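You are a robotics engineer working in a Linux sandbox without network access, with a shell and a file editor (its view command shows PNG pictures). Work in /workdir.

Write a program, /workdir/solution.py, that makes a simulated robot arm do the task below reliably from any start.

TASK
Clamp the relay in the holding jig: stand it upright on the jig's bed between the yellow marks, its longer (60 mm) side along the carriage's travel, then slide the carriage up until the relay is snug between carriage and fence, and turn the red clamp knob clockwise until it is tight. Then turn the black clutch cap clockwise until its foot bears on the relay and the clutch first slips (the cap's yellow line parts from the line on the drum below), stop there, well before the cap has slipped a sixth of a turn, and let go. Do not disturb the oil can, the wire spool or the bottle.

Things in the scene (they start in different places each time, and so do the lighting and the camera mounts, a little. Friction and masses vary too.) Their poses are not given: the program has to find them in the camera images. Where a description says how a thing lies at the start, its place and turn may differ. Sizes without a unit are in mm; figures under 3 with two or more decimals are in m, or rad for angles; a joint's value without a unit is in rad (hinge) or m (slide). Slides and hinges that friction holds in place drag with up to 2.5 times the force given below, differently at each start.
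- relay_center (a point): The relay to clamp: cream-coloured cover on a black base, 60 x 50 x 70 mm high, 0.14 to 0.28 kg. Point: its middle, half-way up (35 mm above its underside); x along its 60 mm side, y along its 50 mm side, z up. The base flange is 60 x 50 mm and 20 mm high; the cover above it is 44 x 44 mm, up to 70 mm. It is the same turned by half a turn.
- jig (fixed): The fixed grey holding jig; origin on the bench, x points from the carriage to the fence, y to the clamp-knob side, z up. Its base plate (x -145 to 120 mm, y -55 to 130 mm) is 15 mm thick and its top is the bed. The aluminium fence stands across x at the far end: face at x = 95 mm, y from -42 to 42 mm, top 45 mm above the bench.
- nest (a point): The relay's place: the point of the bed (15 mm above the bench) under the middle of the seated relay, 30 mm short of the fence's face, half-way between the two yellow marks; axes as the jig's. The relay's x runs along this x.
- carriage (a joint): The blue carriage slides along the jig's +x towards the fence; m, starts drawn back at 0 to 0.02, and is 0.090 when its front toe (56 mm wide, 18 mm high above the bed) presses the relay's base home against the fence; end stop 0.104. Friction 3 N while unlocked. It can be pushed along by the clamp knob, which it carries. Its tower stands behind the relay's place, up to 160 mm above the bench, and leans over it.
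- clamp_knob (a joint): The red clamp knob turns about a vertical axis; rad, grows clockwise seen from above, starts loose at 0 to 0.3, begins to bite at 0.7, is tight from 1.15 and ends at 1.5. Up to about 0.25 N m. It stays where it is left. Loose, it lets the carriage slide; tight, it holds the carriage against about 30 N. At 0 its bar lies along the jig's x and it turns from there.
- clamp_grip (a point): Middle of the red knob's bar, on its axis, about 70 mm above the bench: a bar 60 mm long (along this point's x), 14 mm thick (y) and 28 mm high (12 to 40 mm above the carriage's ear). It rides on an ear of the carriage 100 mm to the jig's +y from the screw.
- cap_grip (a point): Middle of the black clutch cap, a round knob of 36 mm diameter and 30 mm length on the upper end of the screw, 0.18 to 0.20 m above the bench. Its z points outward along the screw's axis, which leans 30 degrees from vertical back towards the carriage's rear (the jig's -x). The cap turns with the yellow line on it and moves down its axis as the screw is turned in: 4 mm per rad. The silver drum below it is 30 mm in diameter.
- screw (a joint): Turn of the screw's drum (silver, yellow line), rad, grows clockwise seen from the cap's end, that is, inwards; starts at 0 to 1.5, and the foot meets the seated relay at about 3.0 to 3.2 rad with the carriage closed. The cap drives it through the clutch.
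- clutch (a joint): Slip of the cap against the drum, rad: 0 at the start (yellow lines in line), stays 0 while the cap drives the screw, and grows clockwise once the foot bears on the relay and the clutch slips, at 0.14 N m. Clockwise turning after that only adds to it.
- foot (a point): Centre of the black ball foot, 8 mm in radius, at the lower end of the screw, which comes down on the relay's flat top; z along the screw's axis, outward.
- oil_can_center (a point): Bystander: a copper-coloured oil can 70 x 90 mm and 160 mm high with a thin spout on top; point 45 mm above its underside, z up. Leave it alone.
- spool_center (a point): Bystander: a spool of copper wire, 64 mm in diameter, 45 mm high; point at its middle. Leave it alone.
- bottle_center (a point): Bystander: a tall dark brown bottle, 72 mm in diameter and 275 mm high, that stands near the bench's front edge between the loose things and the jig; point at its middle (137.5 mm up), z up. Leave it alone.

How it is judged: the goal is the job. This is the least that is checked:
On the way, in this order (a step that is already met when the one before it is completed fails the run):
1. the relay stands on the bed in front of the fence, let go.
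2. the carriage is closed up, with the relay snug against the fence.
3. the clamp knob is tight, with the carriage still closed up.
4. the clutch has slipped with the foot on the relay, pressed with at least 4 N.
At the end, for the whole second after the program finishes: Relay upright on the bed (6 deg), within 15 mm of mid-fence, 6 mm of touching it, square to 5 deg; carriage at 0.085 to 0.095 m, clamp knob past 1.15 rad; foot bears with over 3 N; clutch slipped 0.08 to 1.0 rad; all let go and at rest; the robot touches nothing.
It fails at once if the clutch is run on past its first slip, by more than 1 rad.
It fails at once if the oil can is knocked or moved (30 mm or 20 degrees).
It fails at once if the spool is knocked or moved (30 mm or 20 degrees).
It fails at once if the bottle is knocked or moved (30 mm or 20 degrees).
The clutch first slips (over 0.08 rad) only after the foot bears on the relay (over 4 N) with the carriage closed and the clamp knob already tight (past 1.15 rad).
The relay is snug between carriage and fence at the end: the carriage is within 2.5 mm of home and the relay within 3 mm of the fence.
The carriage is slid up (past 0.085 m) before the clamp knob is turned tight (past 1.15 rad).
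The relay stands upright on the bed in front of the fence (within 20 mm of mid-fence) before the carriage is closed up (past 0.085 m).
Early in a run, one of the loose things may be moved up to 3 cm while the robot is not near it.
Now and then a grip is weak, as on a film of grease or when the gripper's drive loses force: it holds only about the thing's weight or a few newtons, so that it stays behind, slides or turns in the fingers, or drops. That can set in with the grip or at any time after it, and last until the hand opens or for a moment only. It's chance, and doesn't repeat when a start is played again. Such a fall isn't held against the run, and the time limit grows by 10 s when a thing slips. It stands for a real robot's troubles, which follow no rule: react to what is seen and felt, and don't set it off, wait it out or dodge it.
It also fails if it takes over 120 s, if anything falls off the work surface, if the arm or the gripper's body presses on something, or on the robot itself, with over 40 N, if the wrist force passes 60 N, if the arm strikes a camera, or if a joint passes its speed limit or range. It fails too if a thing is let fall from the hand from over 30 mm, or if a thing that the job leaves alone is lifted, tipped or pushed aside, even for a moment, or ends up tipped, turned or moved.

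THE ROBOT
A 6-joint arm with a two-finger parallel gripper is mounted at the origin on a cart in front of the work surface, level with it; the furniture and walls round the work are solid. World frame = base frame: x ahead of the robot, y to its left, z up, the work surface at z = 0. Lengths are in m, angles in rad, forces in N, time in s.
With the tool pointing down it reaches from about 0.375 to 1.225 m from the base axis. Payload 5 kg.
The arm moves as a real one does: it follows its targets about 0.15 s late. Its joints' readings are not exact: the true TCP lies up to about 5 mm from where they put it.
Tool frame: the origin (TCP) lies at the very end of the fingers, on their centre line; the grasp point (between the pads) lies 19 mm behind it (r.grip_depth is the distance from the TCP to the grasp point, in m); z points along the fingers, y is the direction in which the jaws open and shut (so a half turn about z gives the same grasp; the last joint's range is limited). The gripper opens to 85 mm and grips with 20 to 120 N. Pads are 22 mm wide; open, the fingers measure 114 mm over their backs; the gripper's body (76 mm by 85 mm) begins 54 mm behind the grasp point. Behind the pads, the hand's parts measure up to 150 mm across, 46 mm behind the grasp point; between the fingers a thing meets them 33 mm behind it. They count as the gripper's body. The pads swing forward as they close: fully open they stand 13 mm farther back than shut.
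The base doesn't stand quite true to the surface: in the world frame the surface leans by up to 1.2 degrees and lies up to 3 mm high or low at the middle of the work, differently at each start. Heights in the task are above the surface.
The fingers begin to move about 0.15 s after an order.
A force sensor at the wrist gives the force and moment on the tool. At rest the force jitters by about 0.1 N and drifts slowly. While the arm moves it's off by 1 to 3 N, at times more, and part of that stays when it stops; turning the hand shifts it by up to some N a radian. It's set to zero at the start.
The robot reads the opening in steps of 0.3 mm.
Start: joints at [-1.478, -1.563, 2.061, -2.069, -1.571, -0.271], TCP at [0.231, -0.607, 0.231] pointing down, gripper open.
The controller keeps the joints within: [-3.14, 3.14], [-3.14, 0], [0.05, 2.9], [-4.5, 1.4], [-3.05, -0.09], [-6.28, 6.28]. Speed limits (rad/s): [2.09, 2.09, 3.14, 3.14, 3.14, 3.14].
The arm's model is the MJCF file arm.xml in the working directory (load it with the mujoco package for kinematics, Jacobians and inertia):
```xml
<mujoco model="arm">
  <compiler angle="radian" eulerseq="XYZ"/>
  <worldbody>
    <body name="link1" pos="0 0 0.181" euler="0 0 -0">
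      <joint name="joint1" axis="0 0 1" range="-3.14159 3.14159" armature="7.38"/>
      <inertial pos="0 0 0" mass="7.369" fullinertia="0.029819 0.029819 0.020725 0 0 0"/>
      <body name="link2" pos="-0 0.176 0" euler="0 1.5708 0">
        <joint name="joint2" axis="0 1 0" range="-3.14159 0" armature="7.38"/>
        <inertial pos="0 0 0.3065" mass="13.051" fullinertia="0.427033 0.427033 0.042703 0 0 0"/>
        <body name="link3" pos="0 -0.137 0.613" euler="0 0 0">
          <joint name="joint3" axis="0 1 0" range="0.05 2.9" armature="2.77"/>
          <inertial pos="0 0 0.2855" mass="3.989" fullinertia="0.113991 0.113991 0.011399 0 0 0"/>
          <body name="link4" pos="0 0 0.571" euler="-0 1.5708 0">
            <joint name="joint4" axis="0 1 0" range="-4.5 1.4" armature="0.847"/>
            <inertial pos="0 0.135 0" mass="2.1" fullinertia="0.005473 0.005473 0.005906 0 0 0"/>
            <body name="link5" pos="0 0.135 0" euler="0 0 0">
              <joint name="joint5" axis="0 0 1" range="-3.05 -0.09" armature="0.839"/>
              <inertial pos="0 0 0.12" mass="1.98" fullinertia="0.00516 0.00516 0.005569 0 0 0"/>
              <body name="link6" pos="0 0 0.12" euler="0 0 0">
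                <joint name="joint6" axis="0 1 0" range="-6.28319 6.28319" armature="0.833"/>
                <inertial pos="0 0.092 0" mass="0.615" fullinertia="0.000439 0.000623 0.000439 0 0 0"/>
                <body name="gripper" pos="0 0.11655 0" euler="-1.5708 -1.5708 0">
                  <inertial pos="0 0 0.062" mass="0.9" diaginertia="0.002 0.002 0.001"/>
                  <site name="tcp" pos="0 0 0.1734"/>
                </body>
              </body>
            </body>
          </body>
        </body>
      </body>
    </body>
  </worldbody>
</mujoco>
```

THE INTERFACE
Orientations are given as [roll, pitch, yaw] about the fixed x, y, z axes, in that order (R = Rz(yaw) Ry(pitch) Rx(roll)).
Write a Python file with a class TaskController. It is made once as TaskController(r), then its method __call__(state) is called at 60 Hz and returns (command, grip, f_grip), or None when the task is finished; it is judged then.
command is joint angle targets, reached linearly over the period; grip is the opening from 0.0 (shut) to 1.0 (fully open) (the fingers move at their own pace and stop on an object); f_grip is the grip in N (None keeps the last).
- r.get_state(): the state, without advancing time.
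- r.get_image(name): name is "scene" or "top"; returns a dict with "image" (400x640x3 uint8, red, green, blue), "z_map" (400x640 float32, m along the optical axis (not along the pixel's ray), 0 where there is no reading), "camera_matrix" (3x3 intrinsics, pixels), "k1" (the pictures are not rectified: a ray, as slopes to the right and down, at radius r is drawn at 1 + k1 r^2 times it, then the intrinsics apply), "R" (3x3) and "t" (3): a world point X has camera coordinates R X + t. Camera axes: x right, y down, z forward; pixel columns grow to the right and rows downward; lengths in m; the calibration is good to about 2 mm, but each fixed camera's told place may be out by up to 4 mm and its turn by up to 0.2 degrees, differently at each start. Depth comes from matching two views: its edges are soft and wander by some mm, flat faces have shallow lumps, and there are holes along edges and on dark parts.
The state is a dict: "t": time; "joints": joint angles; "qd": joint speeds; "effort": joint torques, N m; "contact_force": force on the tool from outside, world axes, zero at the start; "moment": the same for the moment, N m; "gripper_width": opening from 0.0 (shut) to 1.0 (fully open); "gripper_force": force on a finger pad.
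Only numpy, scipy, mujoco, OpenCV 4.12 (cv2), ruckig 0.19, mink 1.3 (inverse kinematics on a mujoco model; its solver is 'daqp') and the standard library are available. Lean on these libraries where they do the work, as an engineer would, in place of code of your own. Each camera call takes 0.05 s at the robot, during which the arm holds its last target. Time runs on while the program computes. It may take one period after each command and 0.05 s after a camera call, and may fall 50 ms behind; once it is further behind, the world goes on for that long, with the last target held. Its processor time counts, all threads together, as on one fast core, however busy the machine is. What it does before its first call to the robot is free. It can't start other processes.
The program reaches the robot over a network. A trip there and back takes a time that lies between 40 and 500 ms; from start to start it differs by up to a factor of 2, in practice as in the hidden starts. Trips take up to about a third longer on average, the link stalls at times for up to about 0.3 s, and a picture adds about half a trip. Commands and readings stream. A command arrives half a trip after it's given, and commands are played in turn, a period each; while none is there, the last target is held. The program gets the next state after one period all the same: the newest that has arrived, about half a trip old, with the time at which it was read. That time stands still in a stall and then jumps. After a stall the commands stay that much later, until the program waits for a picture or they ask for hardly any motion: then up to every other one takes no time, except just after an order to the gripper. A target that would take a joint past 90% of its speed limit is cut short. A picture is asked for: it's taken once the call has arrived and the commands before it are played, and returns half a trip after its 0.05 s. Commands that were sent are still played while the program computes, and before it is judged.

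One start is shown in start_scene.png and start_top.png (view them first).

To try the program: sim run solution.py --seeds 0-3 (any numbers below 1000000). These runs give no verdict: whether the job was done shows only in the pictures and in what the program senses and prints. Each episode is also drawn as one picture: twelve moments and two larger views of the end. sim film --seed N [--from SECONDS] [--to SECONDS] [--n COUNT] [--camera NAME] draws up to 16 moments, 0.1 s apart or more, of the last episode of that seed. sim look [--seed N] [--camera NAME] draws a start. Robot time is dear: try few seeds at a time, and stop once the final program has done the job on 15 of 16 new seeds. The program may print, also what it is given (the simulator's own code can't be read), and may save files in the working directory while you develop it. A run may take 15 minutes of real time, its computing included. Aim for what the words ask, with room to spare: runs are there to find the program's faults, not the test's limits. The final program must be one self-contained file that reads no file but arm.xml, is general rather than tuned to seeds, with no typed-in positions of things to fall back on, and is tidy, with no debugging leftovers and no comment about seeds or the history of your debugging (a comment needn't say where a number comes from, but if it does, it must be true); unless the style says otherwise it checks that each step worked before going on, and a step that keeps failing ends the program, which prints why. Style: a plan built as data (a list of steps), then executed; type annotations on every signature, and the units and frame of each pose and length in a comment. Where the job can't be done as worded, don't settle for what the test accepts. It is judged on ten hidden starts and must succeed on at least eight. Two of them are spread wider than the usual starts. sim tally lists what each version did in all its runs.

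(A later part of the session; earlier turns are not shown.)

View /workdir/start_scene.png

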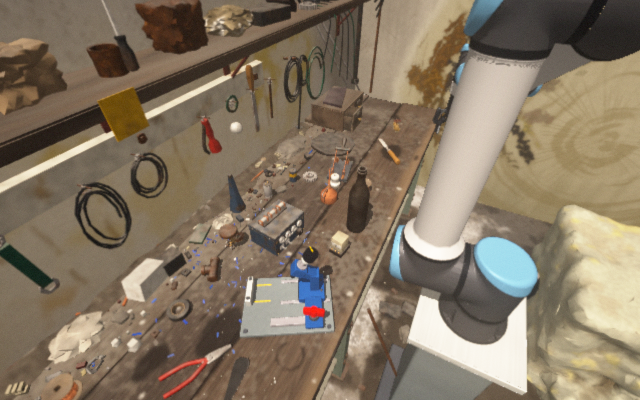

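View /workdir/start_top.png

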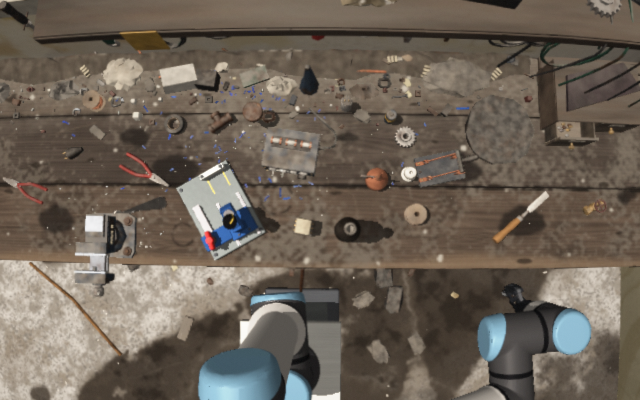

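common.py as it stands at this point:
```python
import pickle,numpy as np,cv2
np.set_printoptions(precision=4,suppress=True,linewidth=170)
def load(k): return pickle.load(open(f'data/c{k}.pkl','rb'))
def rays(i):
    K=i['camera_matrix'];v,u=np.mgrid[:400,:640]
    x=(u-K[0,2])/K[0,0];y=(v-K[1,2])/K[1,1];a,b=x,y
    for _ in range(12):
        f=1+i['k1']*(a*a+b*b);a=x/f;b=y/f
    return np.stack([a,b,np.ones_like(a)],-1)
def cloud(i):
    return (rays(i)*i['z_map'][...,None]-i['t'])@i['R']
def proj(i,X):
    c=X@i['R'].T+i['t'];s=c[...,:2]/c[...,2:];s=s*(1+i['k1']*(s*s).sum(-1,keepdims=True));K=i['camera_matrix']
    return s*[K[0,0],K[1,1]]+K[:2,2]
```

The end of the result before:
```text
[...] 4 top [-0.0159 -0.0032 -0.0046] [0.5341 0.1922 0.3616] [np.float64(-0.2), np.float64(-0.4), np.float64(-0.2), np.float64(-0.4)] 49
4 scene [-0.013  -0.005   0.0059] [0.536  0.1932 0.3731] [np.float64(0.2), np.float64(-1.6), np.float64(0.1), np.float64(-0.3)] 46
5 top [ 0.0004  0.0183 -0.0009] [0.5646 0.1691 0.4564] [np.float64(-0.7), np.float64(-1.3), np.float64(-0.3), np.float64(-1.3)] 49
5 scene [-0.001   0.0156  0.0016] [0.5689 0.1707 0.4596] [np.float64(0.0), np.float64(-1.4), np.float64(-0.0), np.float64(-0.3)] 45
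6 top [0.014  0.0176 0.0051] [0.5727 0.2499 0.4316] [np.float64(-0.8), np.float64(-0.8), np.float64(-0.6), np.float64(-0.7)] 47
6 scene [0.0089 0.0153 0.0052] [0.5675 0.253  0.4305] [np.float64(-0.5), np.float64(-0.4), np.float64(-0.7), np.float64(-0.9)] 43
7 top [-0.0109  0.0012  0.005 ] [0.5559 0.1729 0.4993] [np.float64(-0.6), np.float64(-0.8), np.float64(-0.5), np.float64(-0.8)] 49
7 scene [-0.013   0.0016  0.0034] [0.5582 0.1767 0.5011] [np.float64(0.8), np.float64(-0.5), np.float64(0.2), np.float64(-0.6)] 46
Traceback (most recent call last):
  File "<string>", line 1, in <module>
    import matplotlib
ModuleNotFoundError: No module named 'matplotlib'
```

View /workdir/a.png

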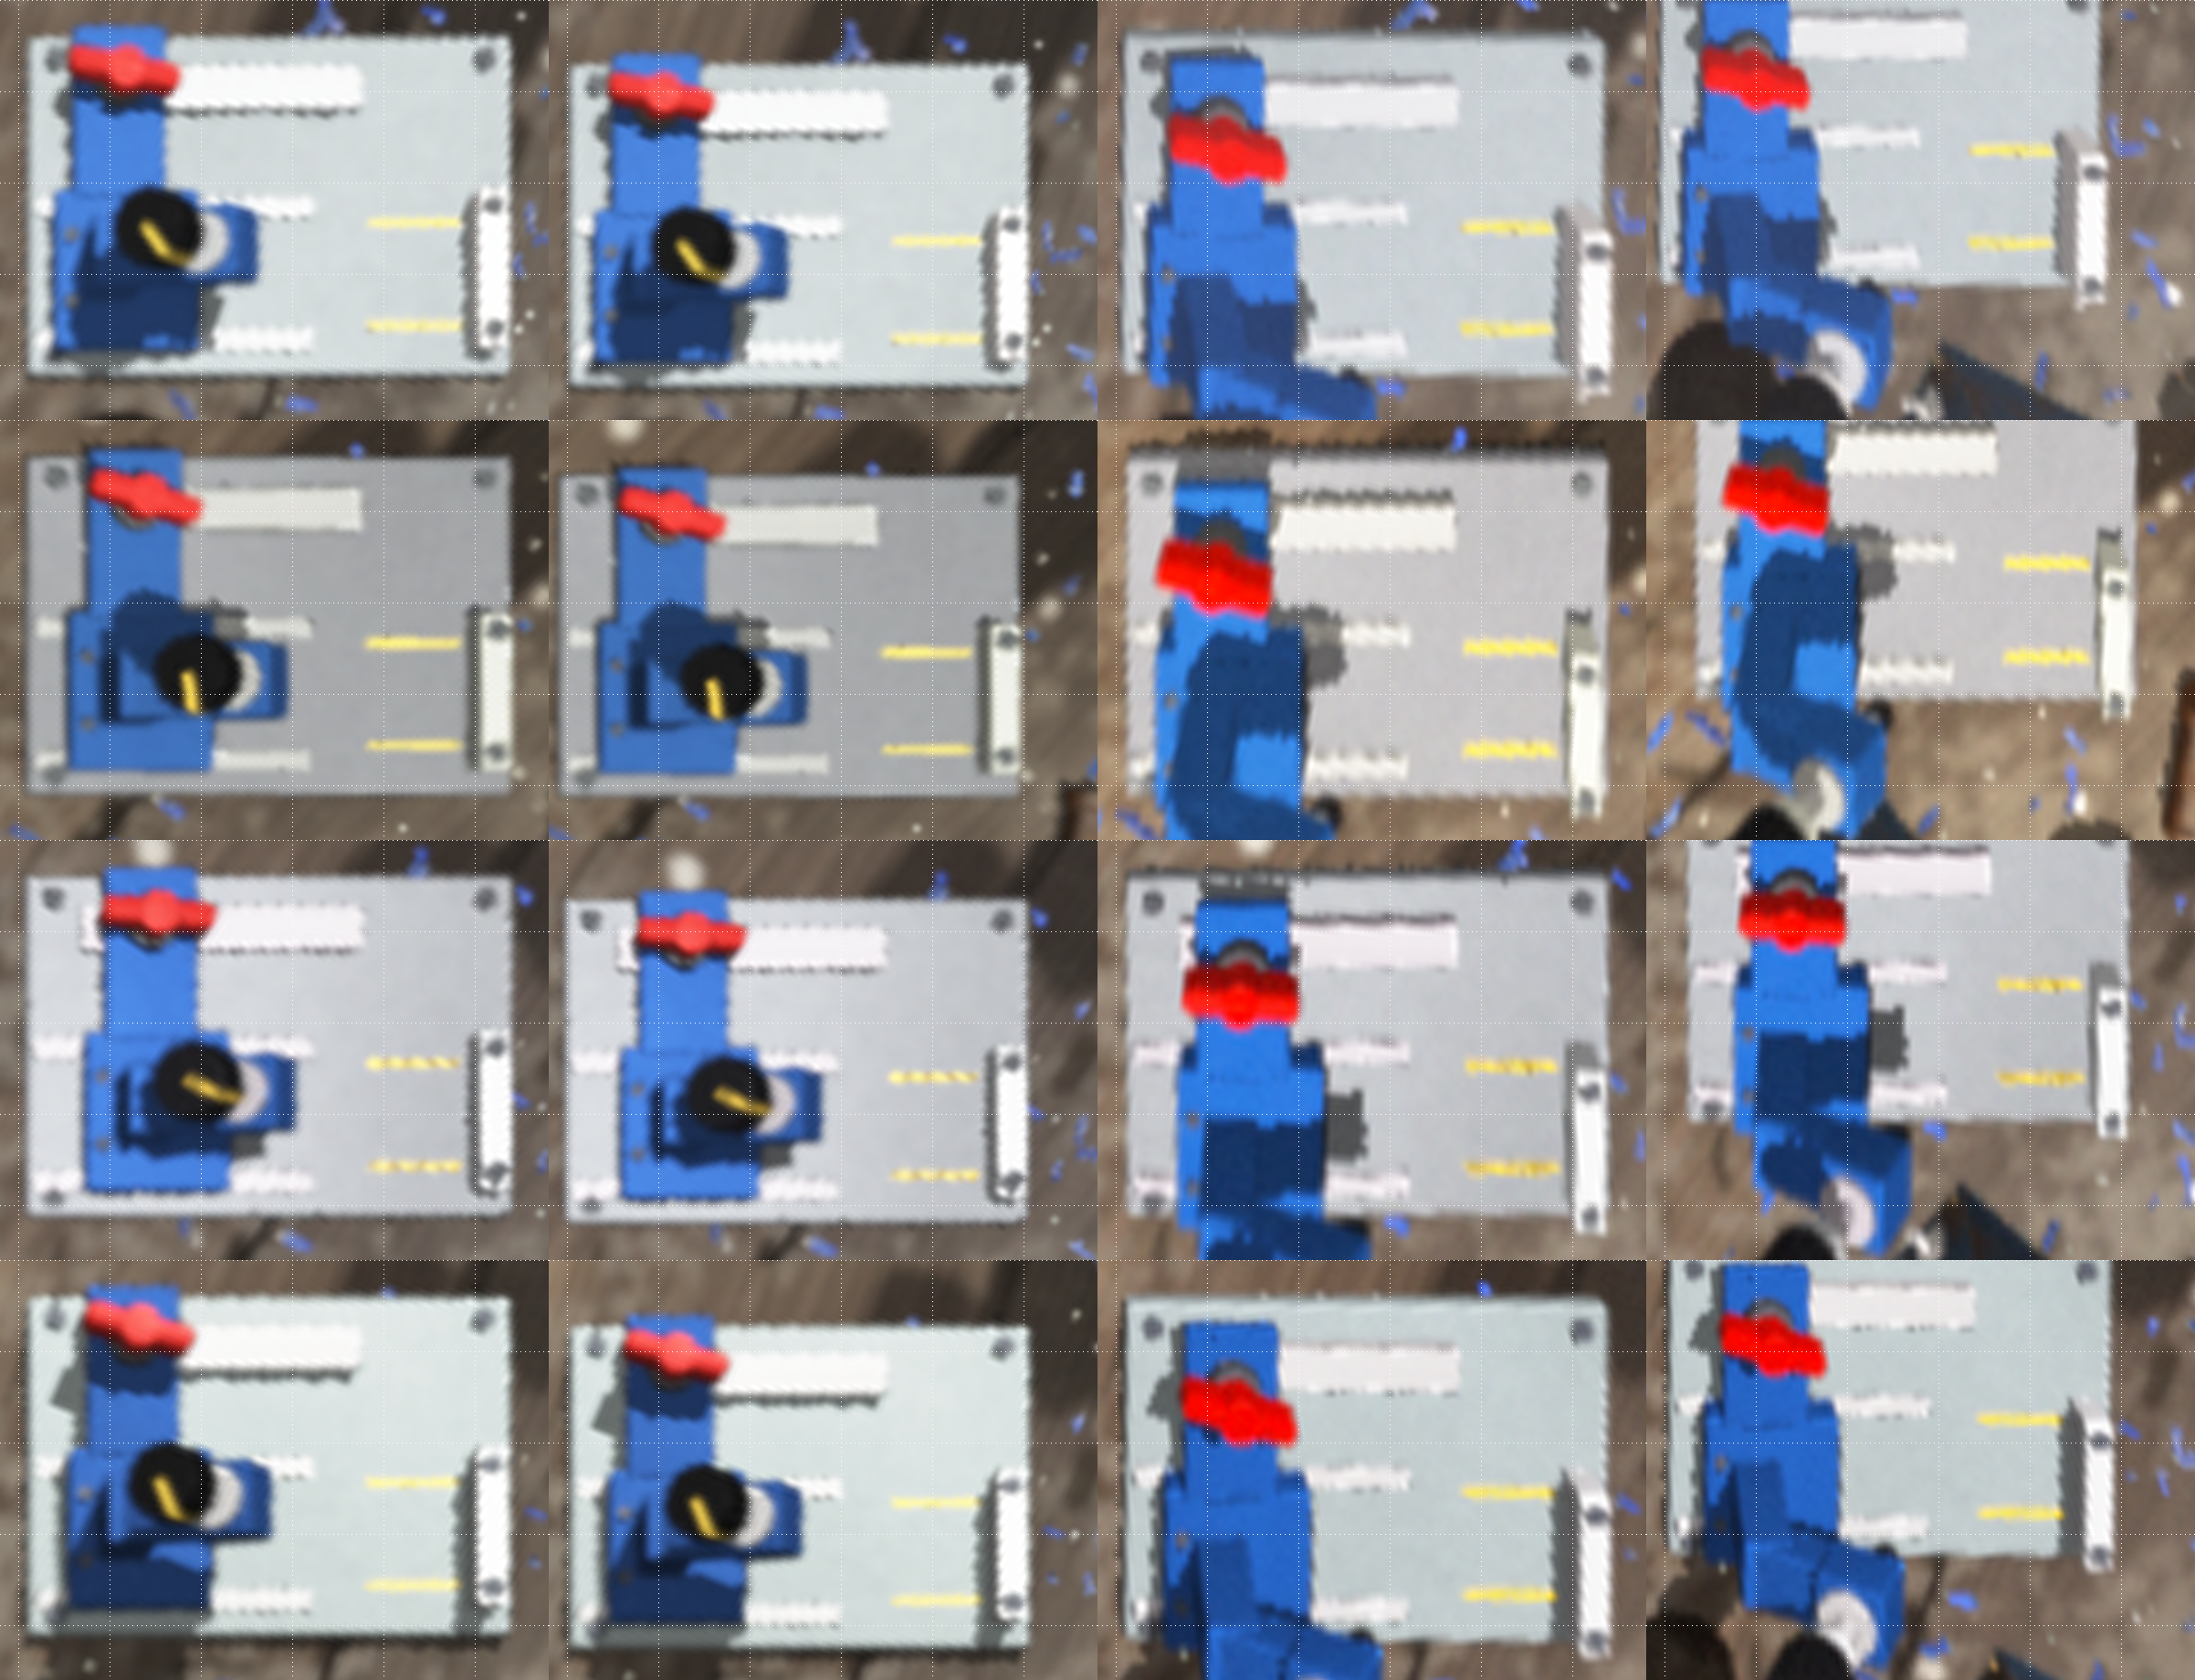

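```bash
cd /workdir; cat > v.py <<'E'
from common import *
res,pc=pickle.load(open('data/res.pkl','rb'))
S=4000
out=[]
for cam in (0,1):
  im=np.full((1000,1000,3),200,'u1')
  for k in range(8):
    P,c=pc[2*k+cam]
    red=(c[:,0]>2*c[:,1])&(c[:,0]>120)&(P[:,2]>.05)&(abs(P[:,1]-.1)<.04)&(abs(P[:,0]+.1)<.06)
    kx=P[red].mean(0);
    cap=(c.max(1)<60)&(P[:,2]>.17)&(abs(P[:,1])<.03)&(abs(P[:,0]+.07)<.06)
    b=(P[:,2]>.25)&(P[:,2]<.3)&(abs(P[:,0])<.35)&(abs(P[:,1]+.15)<.15)&(c.max(1)<200)
    print(cam,k,kx,np.percentile(P[red,2],80).round(4),P[cap].mean(0)-[kx[0],0,0],np.median(P[b],0))
    m=(abs(P[:,1])<(.012 if cam==0 else .03))&(abs(P[:,0])<.15)&(P[:,2]<.24)
    for p,cc in zip(P[m],c[m]): cv2.circle(im,(int((p[0]-kx[0]+.07)*S),int(980-p[2]*S)),2,[int(x) for x in cc],-1)
  im[20::80,::4]=0;im[::4,40::80]=0;im[:,280]=0
  out.append(im)
cv2.imwrite('a.png',np.hstack(out)[...,::-1])
d=load(0);im=np.zeros((800,1000),'f4')-.1
for n in('top','scene'):
    i=d[n][0];P=cloud(i)[i['z_map']>0];u=((1-P[:,1])*500).astype(int);v=((1.3-P[:,0])*500).astype(int);m=(u>=0)&(u<1000)&(v>=0)&(v<800)
    np.maximum.at(im,(v[m],u[m]),P[m,2])
im=cv2.dilate(im,np.ones((3,3)));c=cv2.applyColorMap(np.clip((im+.1)/.9*255,0,255).astype('u1'),cv2.COLORMAP_TURBO);c[::50,::4]=255;c[::4,::50]=255
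cv2.imwrite('b.png',c)
print(im[150:300:10,300:700:50])
E
python v.py
```

View /workdir/a.png

View /workdir/b.png

```text
0 0 [-0.0981  0.101   0.0732] 0.0793 [0.0061 0.0018 0.196 ] [-0.1089 -0.1176  0.2596]
0 1 [-0.0904  0.1014  0.0686] 0.0758 [0.0061 0.0028 0.1941] [-0.2747 -0.0169  0.259 ]
0 2 [-0.0827  0.1019  0.0702] 0.0749 [ 0.0031 -0.0012  0.1921] [-0.253  -0.0862  0.2603]
0 3 [-0.0883  0.102   0.0706] 0.0767 [ 0.0028 -0.0009  0.1921] [-0.3231 -0.0609  0.2616]
0 4 [-0.0825  0.1003  0.0701] 0.0768 [-0.0023 -0.0009  0.1971] [-0.3288 -0.0807  0.2582]
0 5 [-0.0947  0.1019  0.0695] 0.0771 [ 0.0024 -0.0011  0.1933] [-0.187  -0.1541  0.2605]
0 6 [-0.0963  0.1014  0.072 ] 0.0791 [ 0.0024 -0.0031  0.1912] [-0.2247 -0.1553  0.257 ]
0 7 [-0.0976  0.1009  0.0737] 0.0809 [ 0.0052 -0.0021  0.1917] [-0.1832 -0.1199  0.2589]
1 0 [-0.0983  0.0999  0.0726] 0.0811 [0.0034 0.0049 0.1949] [-0.1128 -0.1137  0.2607]
1 1 [-0.0905  0.0989  0.0719] 0.0808 [0.0088 0.0026 0.1955] [ 0.3039 -0.2505  0.2699]
1 2 [-0.0807  0.0987  0.0726] 0.0801 [0.0037 0.0042 0.1977] [ 0.3414 -0.2326  0.2694]
1 3 [-0.0895  0.0968  0.0725] 0.0808 [0.0037 0.0011 0.1964] [-0.1539 -0.121   0.2615]
1 4 [-0.0878  0.1012  0.075 ] 0.0807 [0.0043 0.0058 0.1972] [-0.1923 -0.1517  0.2617]
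1 5 [-0.0955  0.1003  0.074 ] 0.0811 [0.002  0.0071 0.1995] [-0.1844 -0.1482  0.2633]
1 6 [-0.0976  0.0996  0.0732] 0.0804 [0.0016 0.0058 0.1984] [ 0.3293 -0.2488  0.2649]
1 7 [-0.0984  0.0988  0.0725] 0.0808 [0.0043 0.0053 0.1969] [-0.1808 -0.1146  0.2646]
[[ 0.2783  0.3495  0.6099  0.7102  0.377   0.3615  0.3705  0.4469]
 [ 0.3149  0.3373  0.6118  0.5093  0.0183  0.2554  0.3851  0.0159]
 [ 0.0658  0.2812  0.6641  0.6136  0.0193  0.0108  0.2815  0.0105]
 [ 0.0937  0.0715  0.6652  0.6075  0.0199 -0.0005  0.0183  0.0184]
 [ 0.1024  0.6534  0.6642  0.6087  0.0191  0.0347  0.0066  0.0075]
 [ 0.6139  0.6152  0.6114  0.6097  0.6122  0.6075  0.0242  0.6432]
 [ 0.6152  0.6132  0.6142  0.6158  0.7053  0.6088  0.0134  0.6098]
 [ 0.6158  0.6142  0.6115  0.6136  0.6118  0.6102  0.6566  0.6084]
 [ 0.6163  0.6145  0.6139  0.6138  0.6122  0.6094  0.6068  0.6072]
 [ 0.6029  0.6146  0.6121  0.609   0.6077  0.6074  0.6047  0.6034]
 [ 0.0314  0.0094  0.0322  0.0978  0.0197  0.0062  0.0163  0.058 ]
 [ 0.0139  0.0103  0.0141  0.0817  0.0072  0.0038 -0.0006  0.0463]
 [ 0.0271  0.0137  0.0082  0.0072  0.0333  0.0043  0.0015 -0.0025]
 [ 0.0131  0.0149  0.0109  0.0131  0.0908  0.0699  0.0007 -0.0009]
 [ 0.0136  0.0107  0.0099  0.0099  0.1031  0.0136  0.0029  0.0063]]
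```

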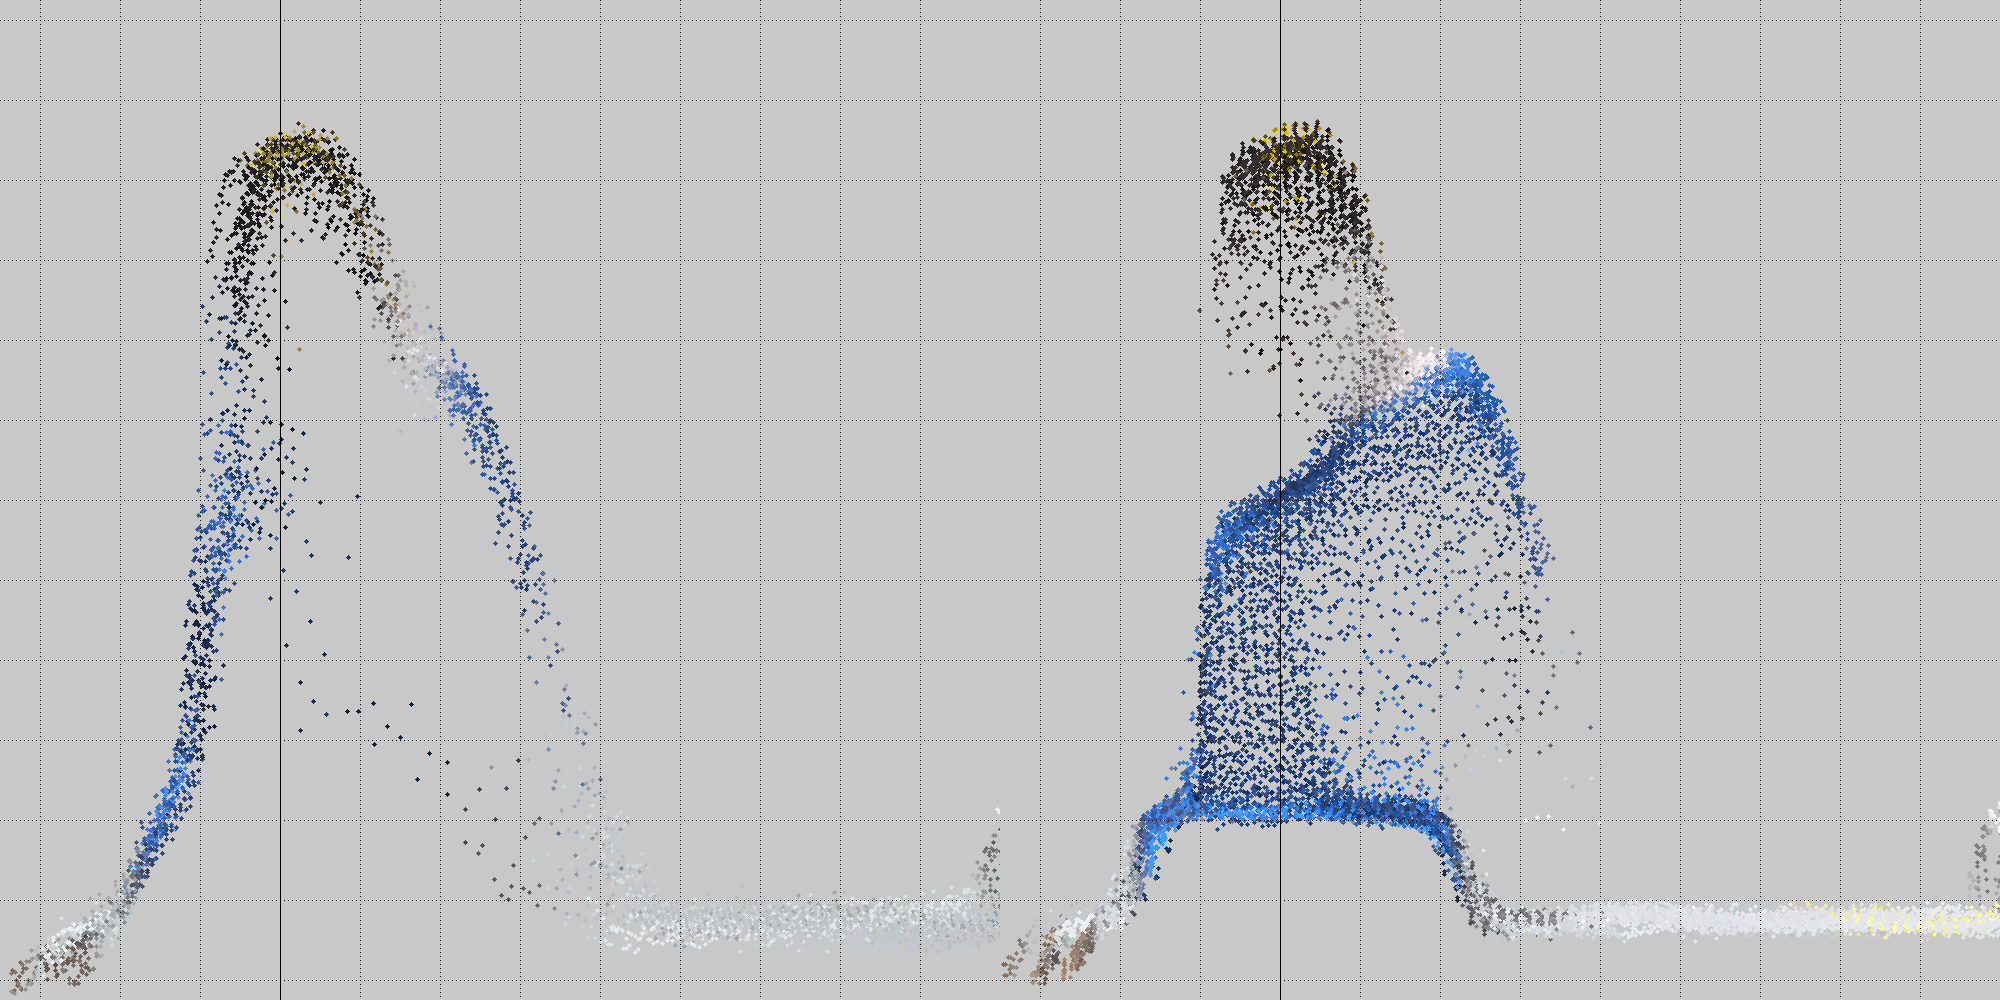

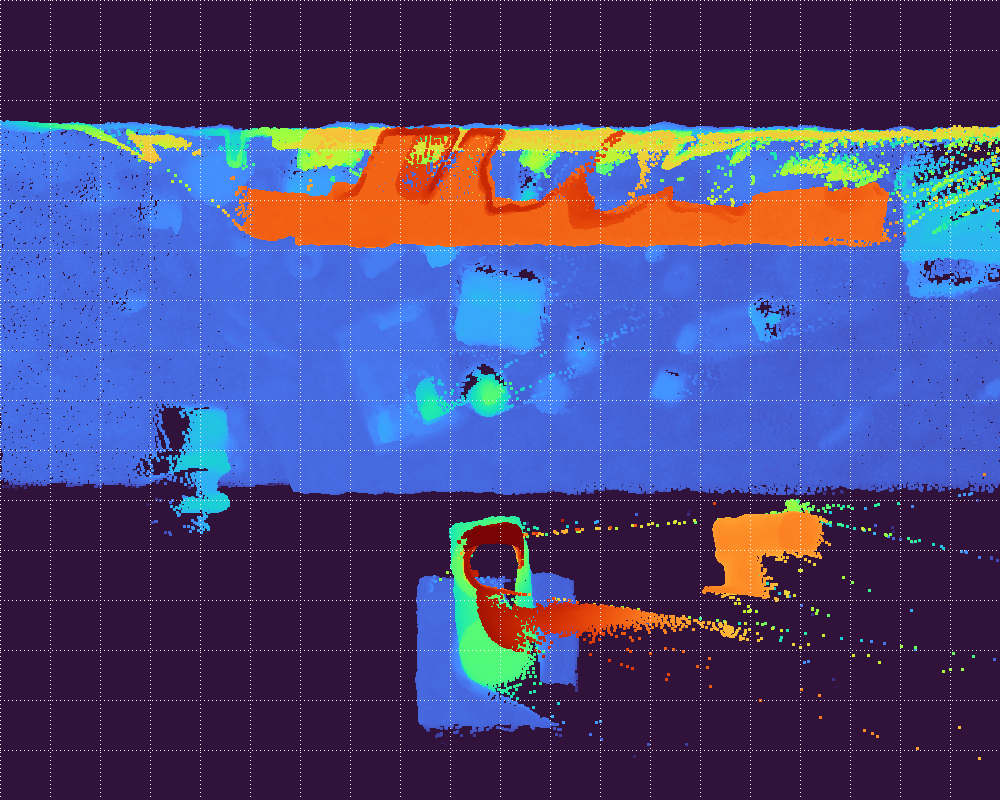

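```bash
cd /workdir; cat >> common.py <<'E'
from scipy.optimize import least_squares
from scipy.ndimage import map_coordinates as mc
def avg(L):
    i=dict(L[0]);i['image']=np.mean([x['image'] for x in L],0).astype('f4');z=np.array([x['z_map'] for x in L]);i['z_map']=z.sum(0)/np.maximum((z>0).sum(0),1);return i
def tow(c,p,X):
    n=np.array([-c[0],-c[1],1]);n/=np.linalg.norm(n);ex=np.cross([0,1,0],n);ex/=np.linalg.norm(ex);B=np.c_[ex,np.cross(n,ex),n]
    cs,sn=np.cos(p[2]),np.sin(p[2]);Y=X@np.array([[cs,sn,0],[-sn,cs,0],[0,0,1]])+[p[0],p[1],0]
    return Y@B.T+[0,0,c[2]-.55*c[0]]
E
cat > v.py <<'E'
from common import *
res,pc=pickle.load(open('data/res.pkl','rb'))
ax=np.array([-.5,0,.866]);e1=np.array([.866,0,.5]);e2=np.array([0,1.,0])
def soft(i,c,p,pts,uv):
    h=cv2.convexHull(proj(i,tow(c,p,pts)).astype('f4'),returnPoints=False)[:,0];q=proj(i,tow(c,p,pts))[h]
    e=np.roll(q,-1,0)-q;n=np.c_[e[:,1],-e[:,0]]/np.linalg.norm(e,axis=1)[:,None]
    d=(uv@n.T-(q*n).sum(1)).max(1);return 1/(1+np.exp(np.clip(d/.35,-30,30)))
box=np.array([[x,y,z] for x in(-.03,.03) for y in(-.007,.007) for z in(-.014,.014)])
rows=[];a=np.linspace(0,2*np.pi,24,endpoint=False)
ring=.018*(np.cos(a)[:,None]*e1+np.sin(a)[:,None]*e2)
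for k in range(8):
    d=load(k);row=[]
    for n in('top','scene'):
        i=avg(d[n]);c,p=res[k,n];im=i['image']
        u,v=proj(i,tow(c,p,np.array([-.09,.1,.068]))).astype(int);V,U=np.mgrid[v-18:v+18,u-18:u+18];uv=np.c_[U.ravel(),V.ravel()];px=im[V,U].reshape(-1,3)
        red=np.clip(((px[:,0]-px[:,1:].max(1))/(px[:,0]+px[:,1:].max(1)+20)-.0)/.45,0,1)
        f=lambda x:soft(i,c,p,box@np.array([[np.cos(x[2]),-np.sin(x[2]),0],[np.sin(x[2]),np.cos(x[2]),0],[0,0,1]])+[x[0],x[1],.068],uv)-red
        kn=least_squares(f,[-.09,.1,.15],x_scale=[.003,.003,.1]).x
        C=np.array([kn[0]+.008,0,.19])
        u,v=proj(i,tow(c,p,C)).astype(int)
        o=cv2.resize(im[v-16:v+16,u-16:u+16].clip(0,255).astype('u1'),(384,384),interpolation=cv2.INTER_CUBIC)
        for s in(-.015,.015):
            q=(proj(i,tow(c,p,C+ring+s*ax))-[u-16,v-16]+.5)*12
            cv2.polylines(o,[q.astype('i4')],True,(0,255,0))
        row.append(o);print(k,n,kn)
    rows.append(np.hstack(row))
cv2.imwrite('a.png',np.vstack([np.hstack(rows[j:j+2]) for j in range(0,8,2)])[...,::-1])
E
python v.py
```

View /workdir/a.png

```text
0 top [-0.098   0.1004  0.1856]
0 scene [-0.0982  0.0983  0.2608]
1 top [-0.0903  0.1009  0.2836]
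1 scene [-0.0905  0.0975  0.2419]
2 top [-0.0808  0.1006  0.0774]
2 scene [-0.0808  0.0975  0.078 ]
3 top [-0.0899  0.1004  0.2612]
3 scene [-0.0897  0.0951  0.2899]
4 top [-0.0867  0.1007  0.0337]
4 scene [-0.087   0.0983  0.0725]
5 top [-0.0938  0.1005  0.2353]
5 scene [-0.0954  0.0986  0.3044]
6 top [-0.0964  0.1002  0.1623]
6 scene [-0.0967  0.098   0.235 ]
7 top [-0.0973  0.1007  0.039 ]
7 scene [-0.0981  0.0971  0.0599]
```

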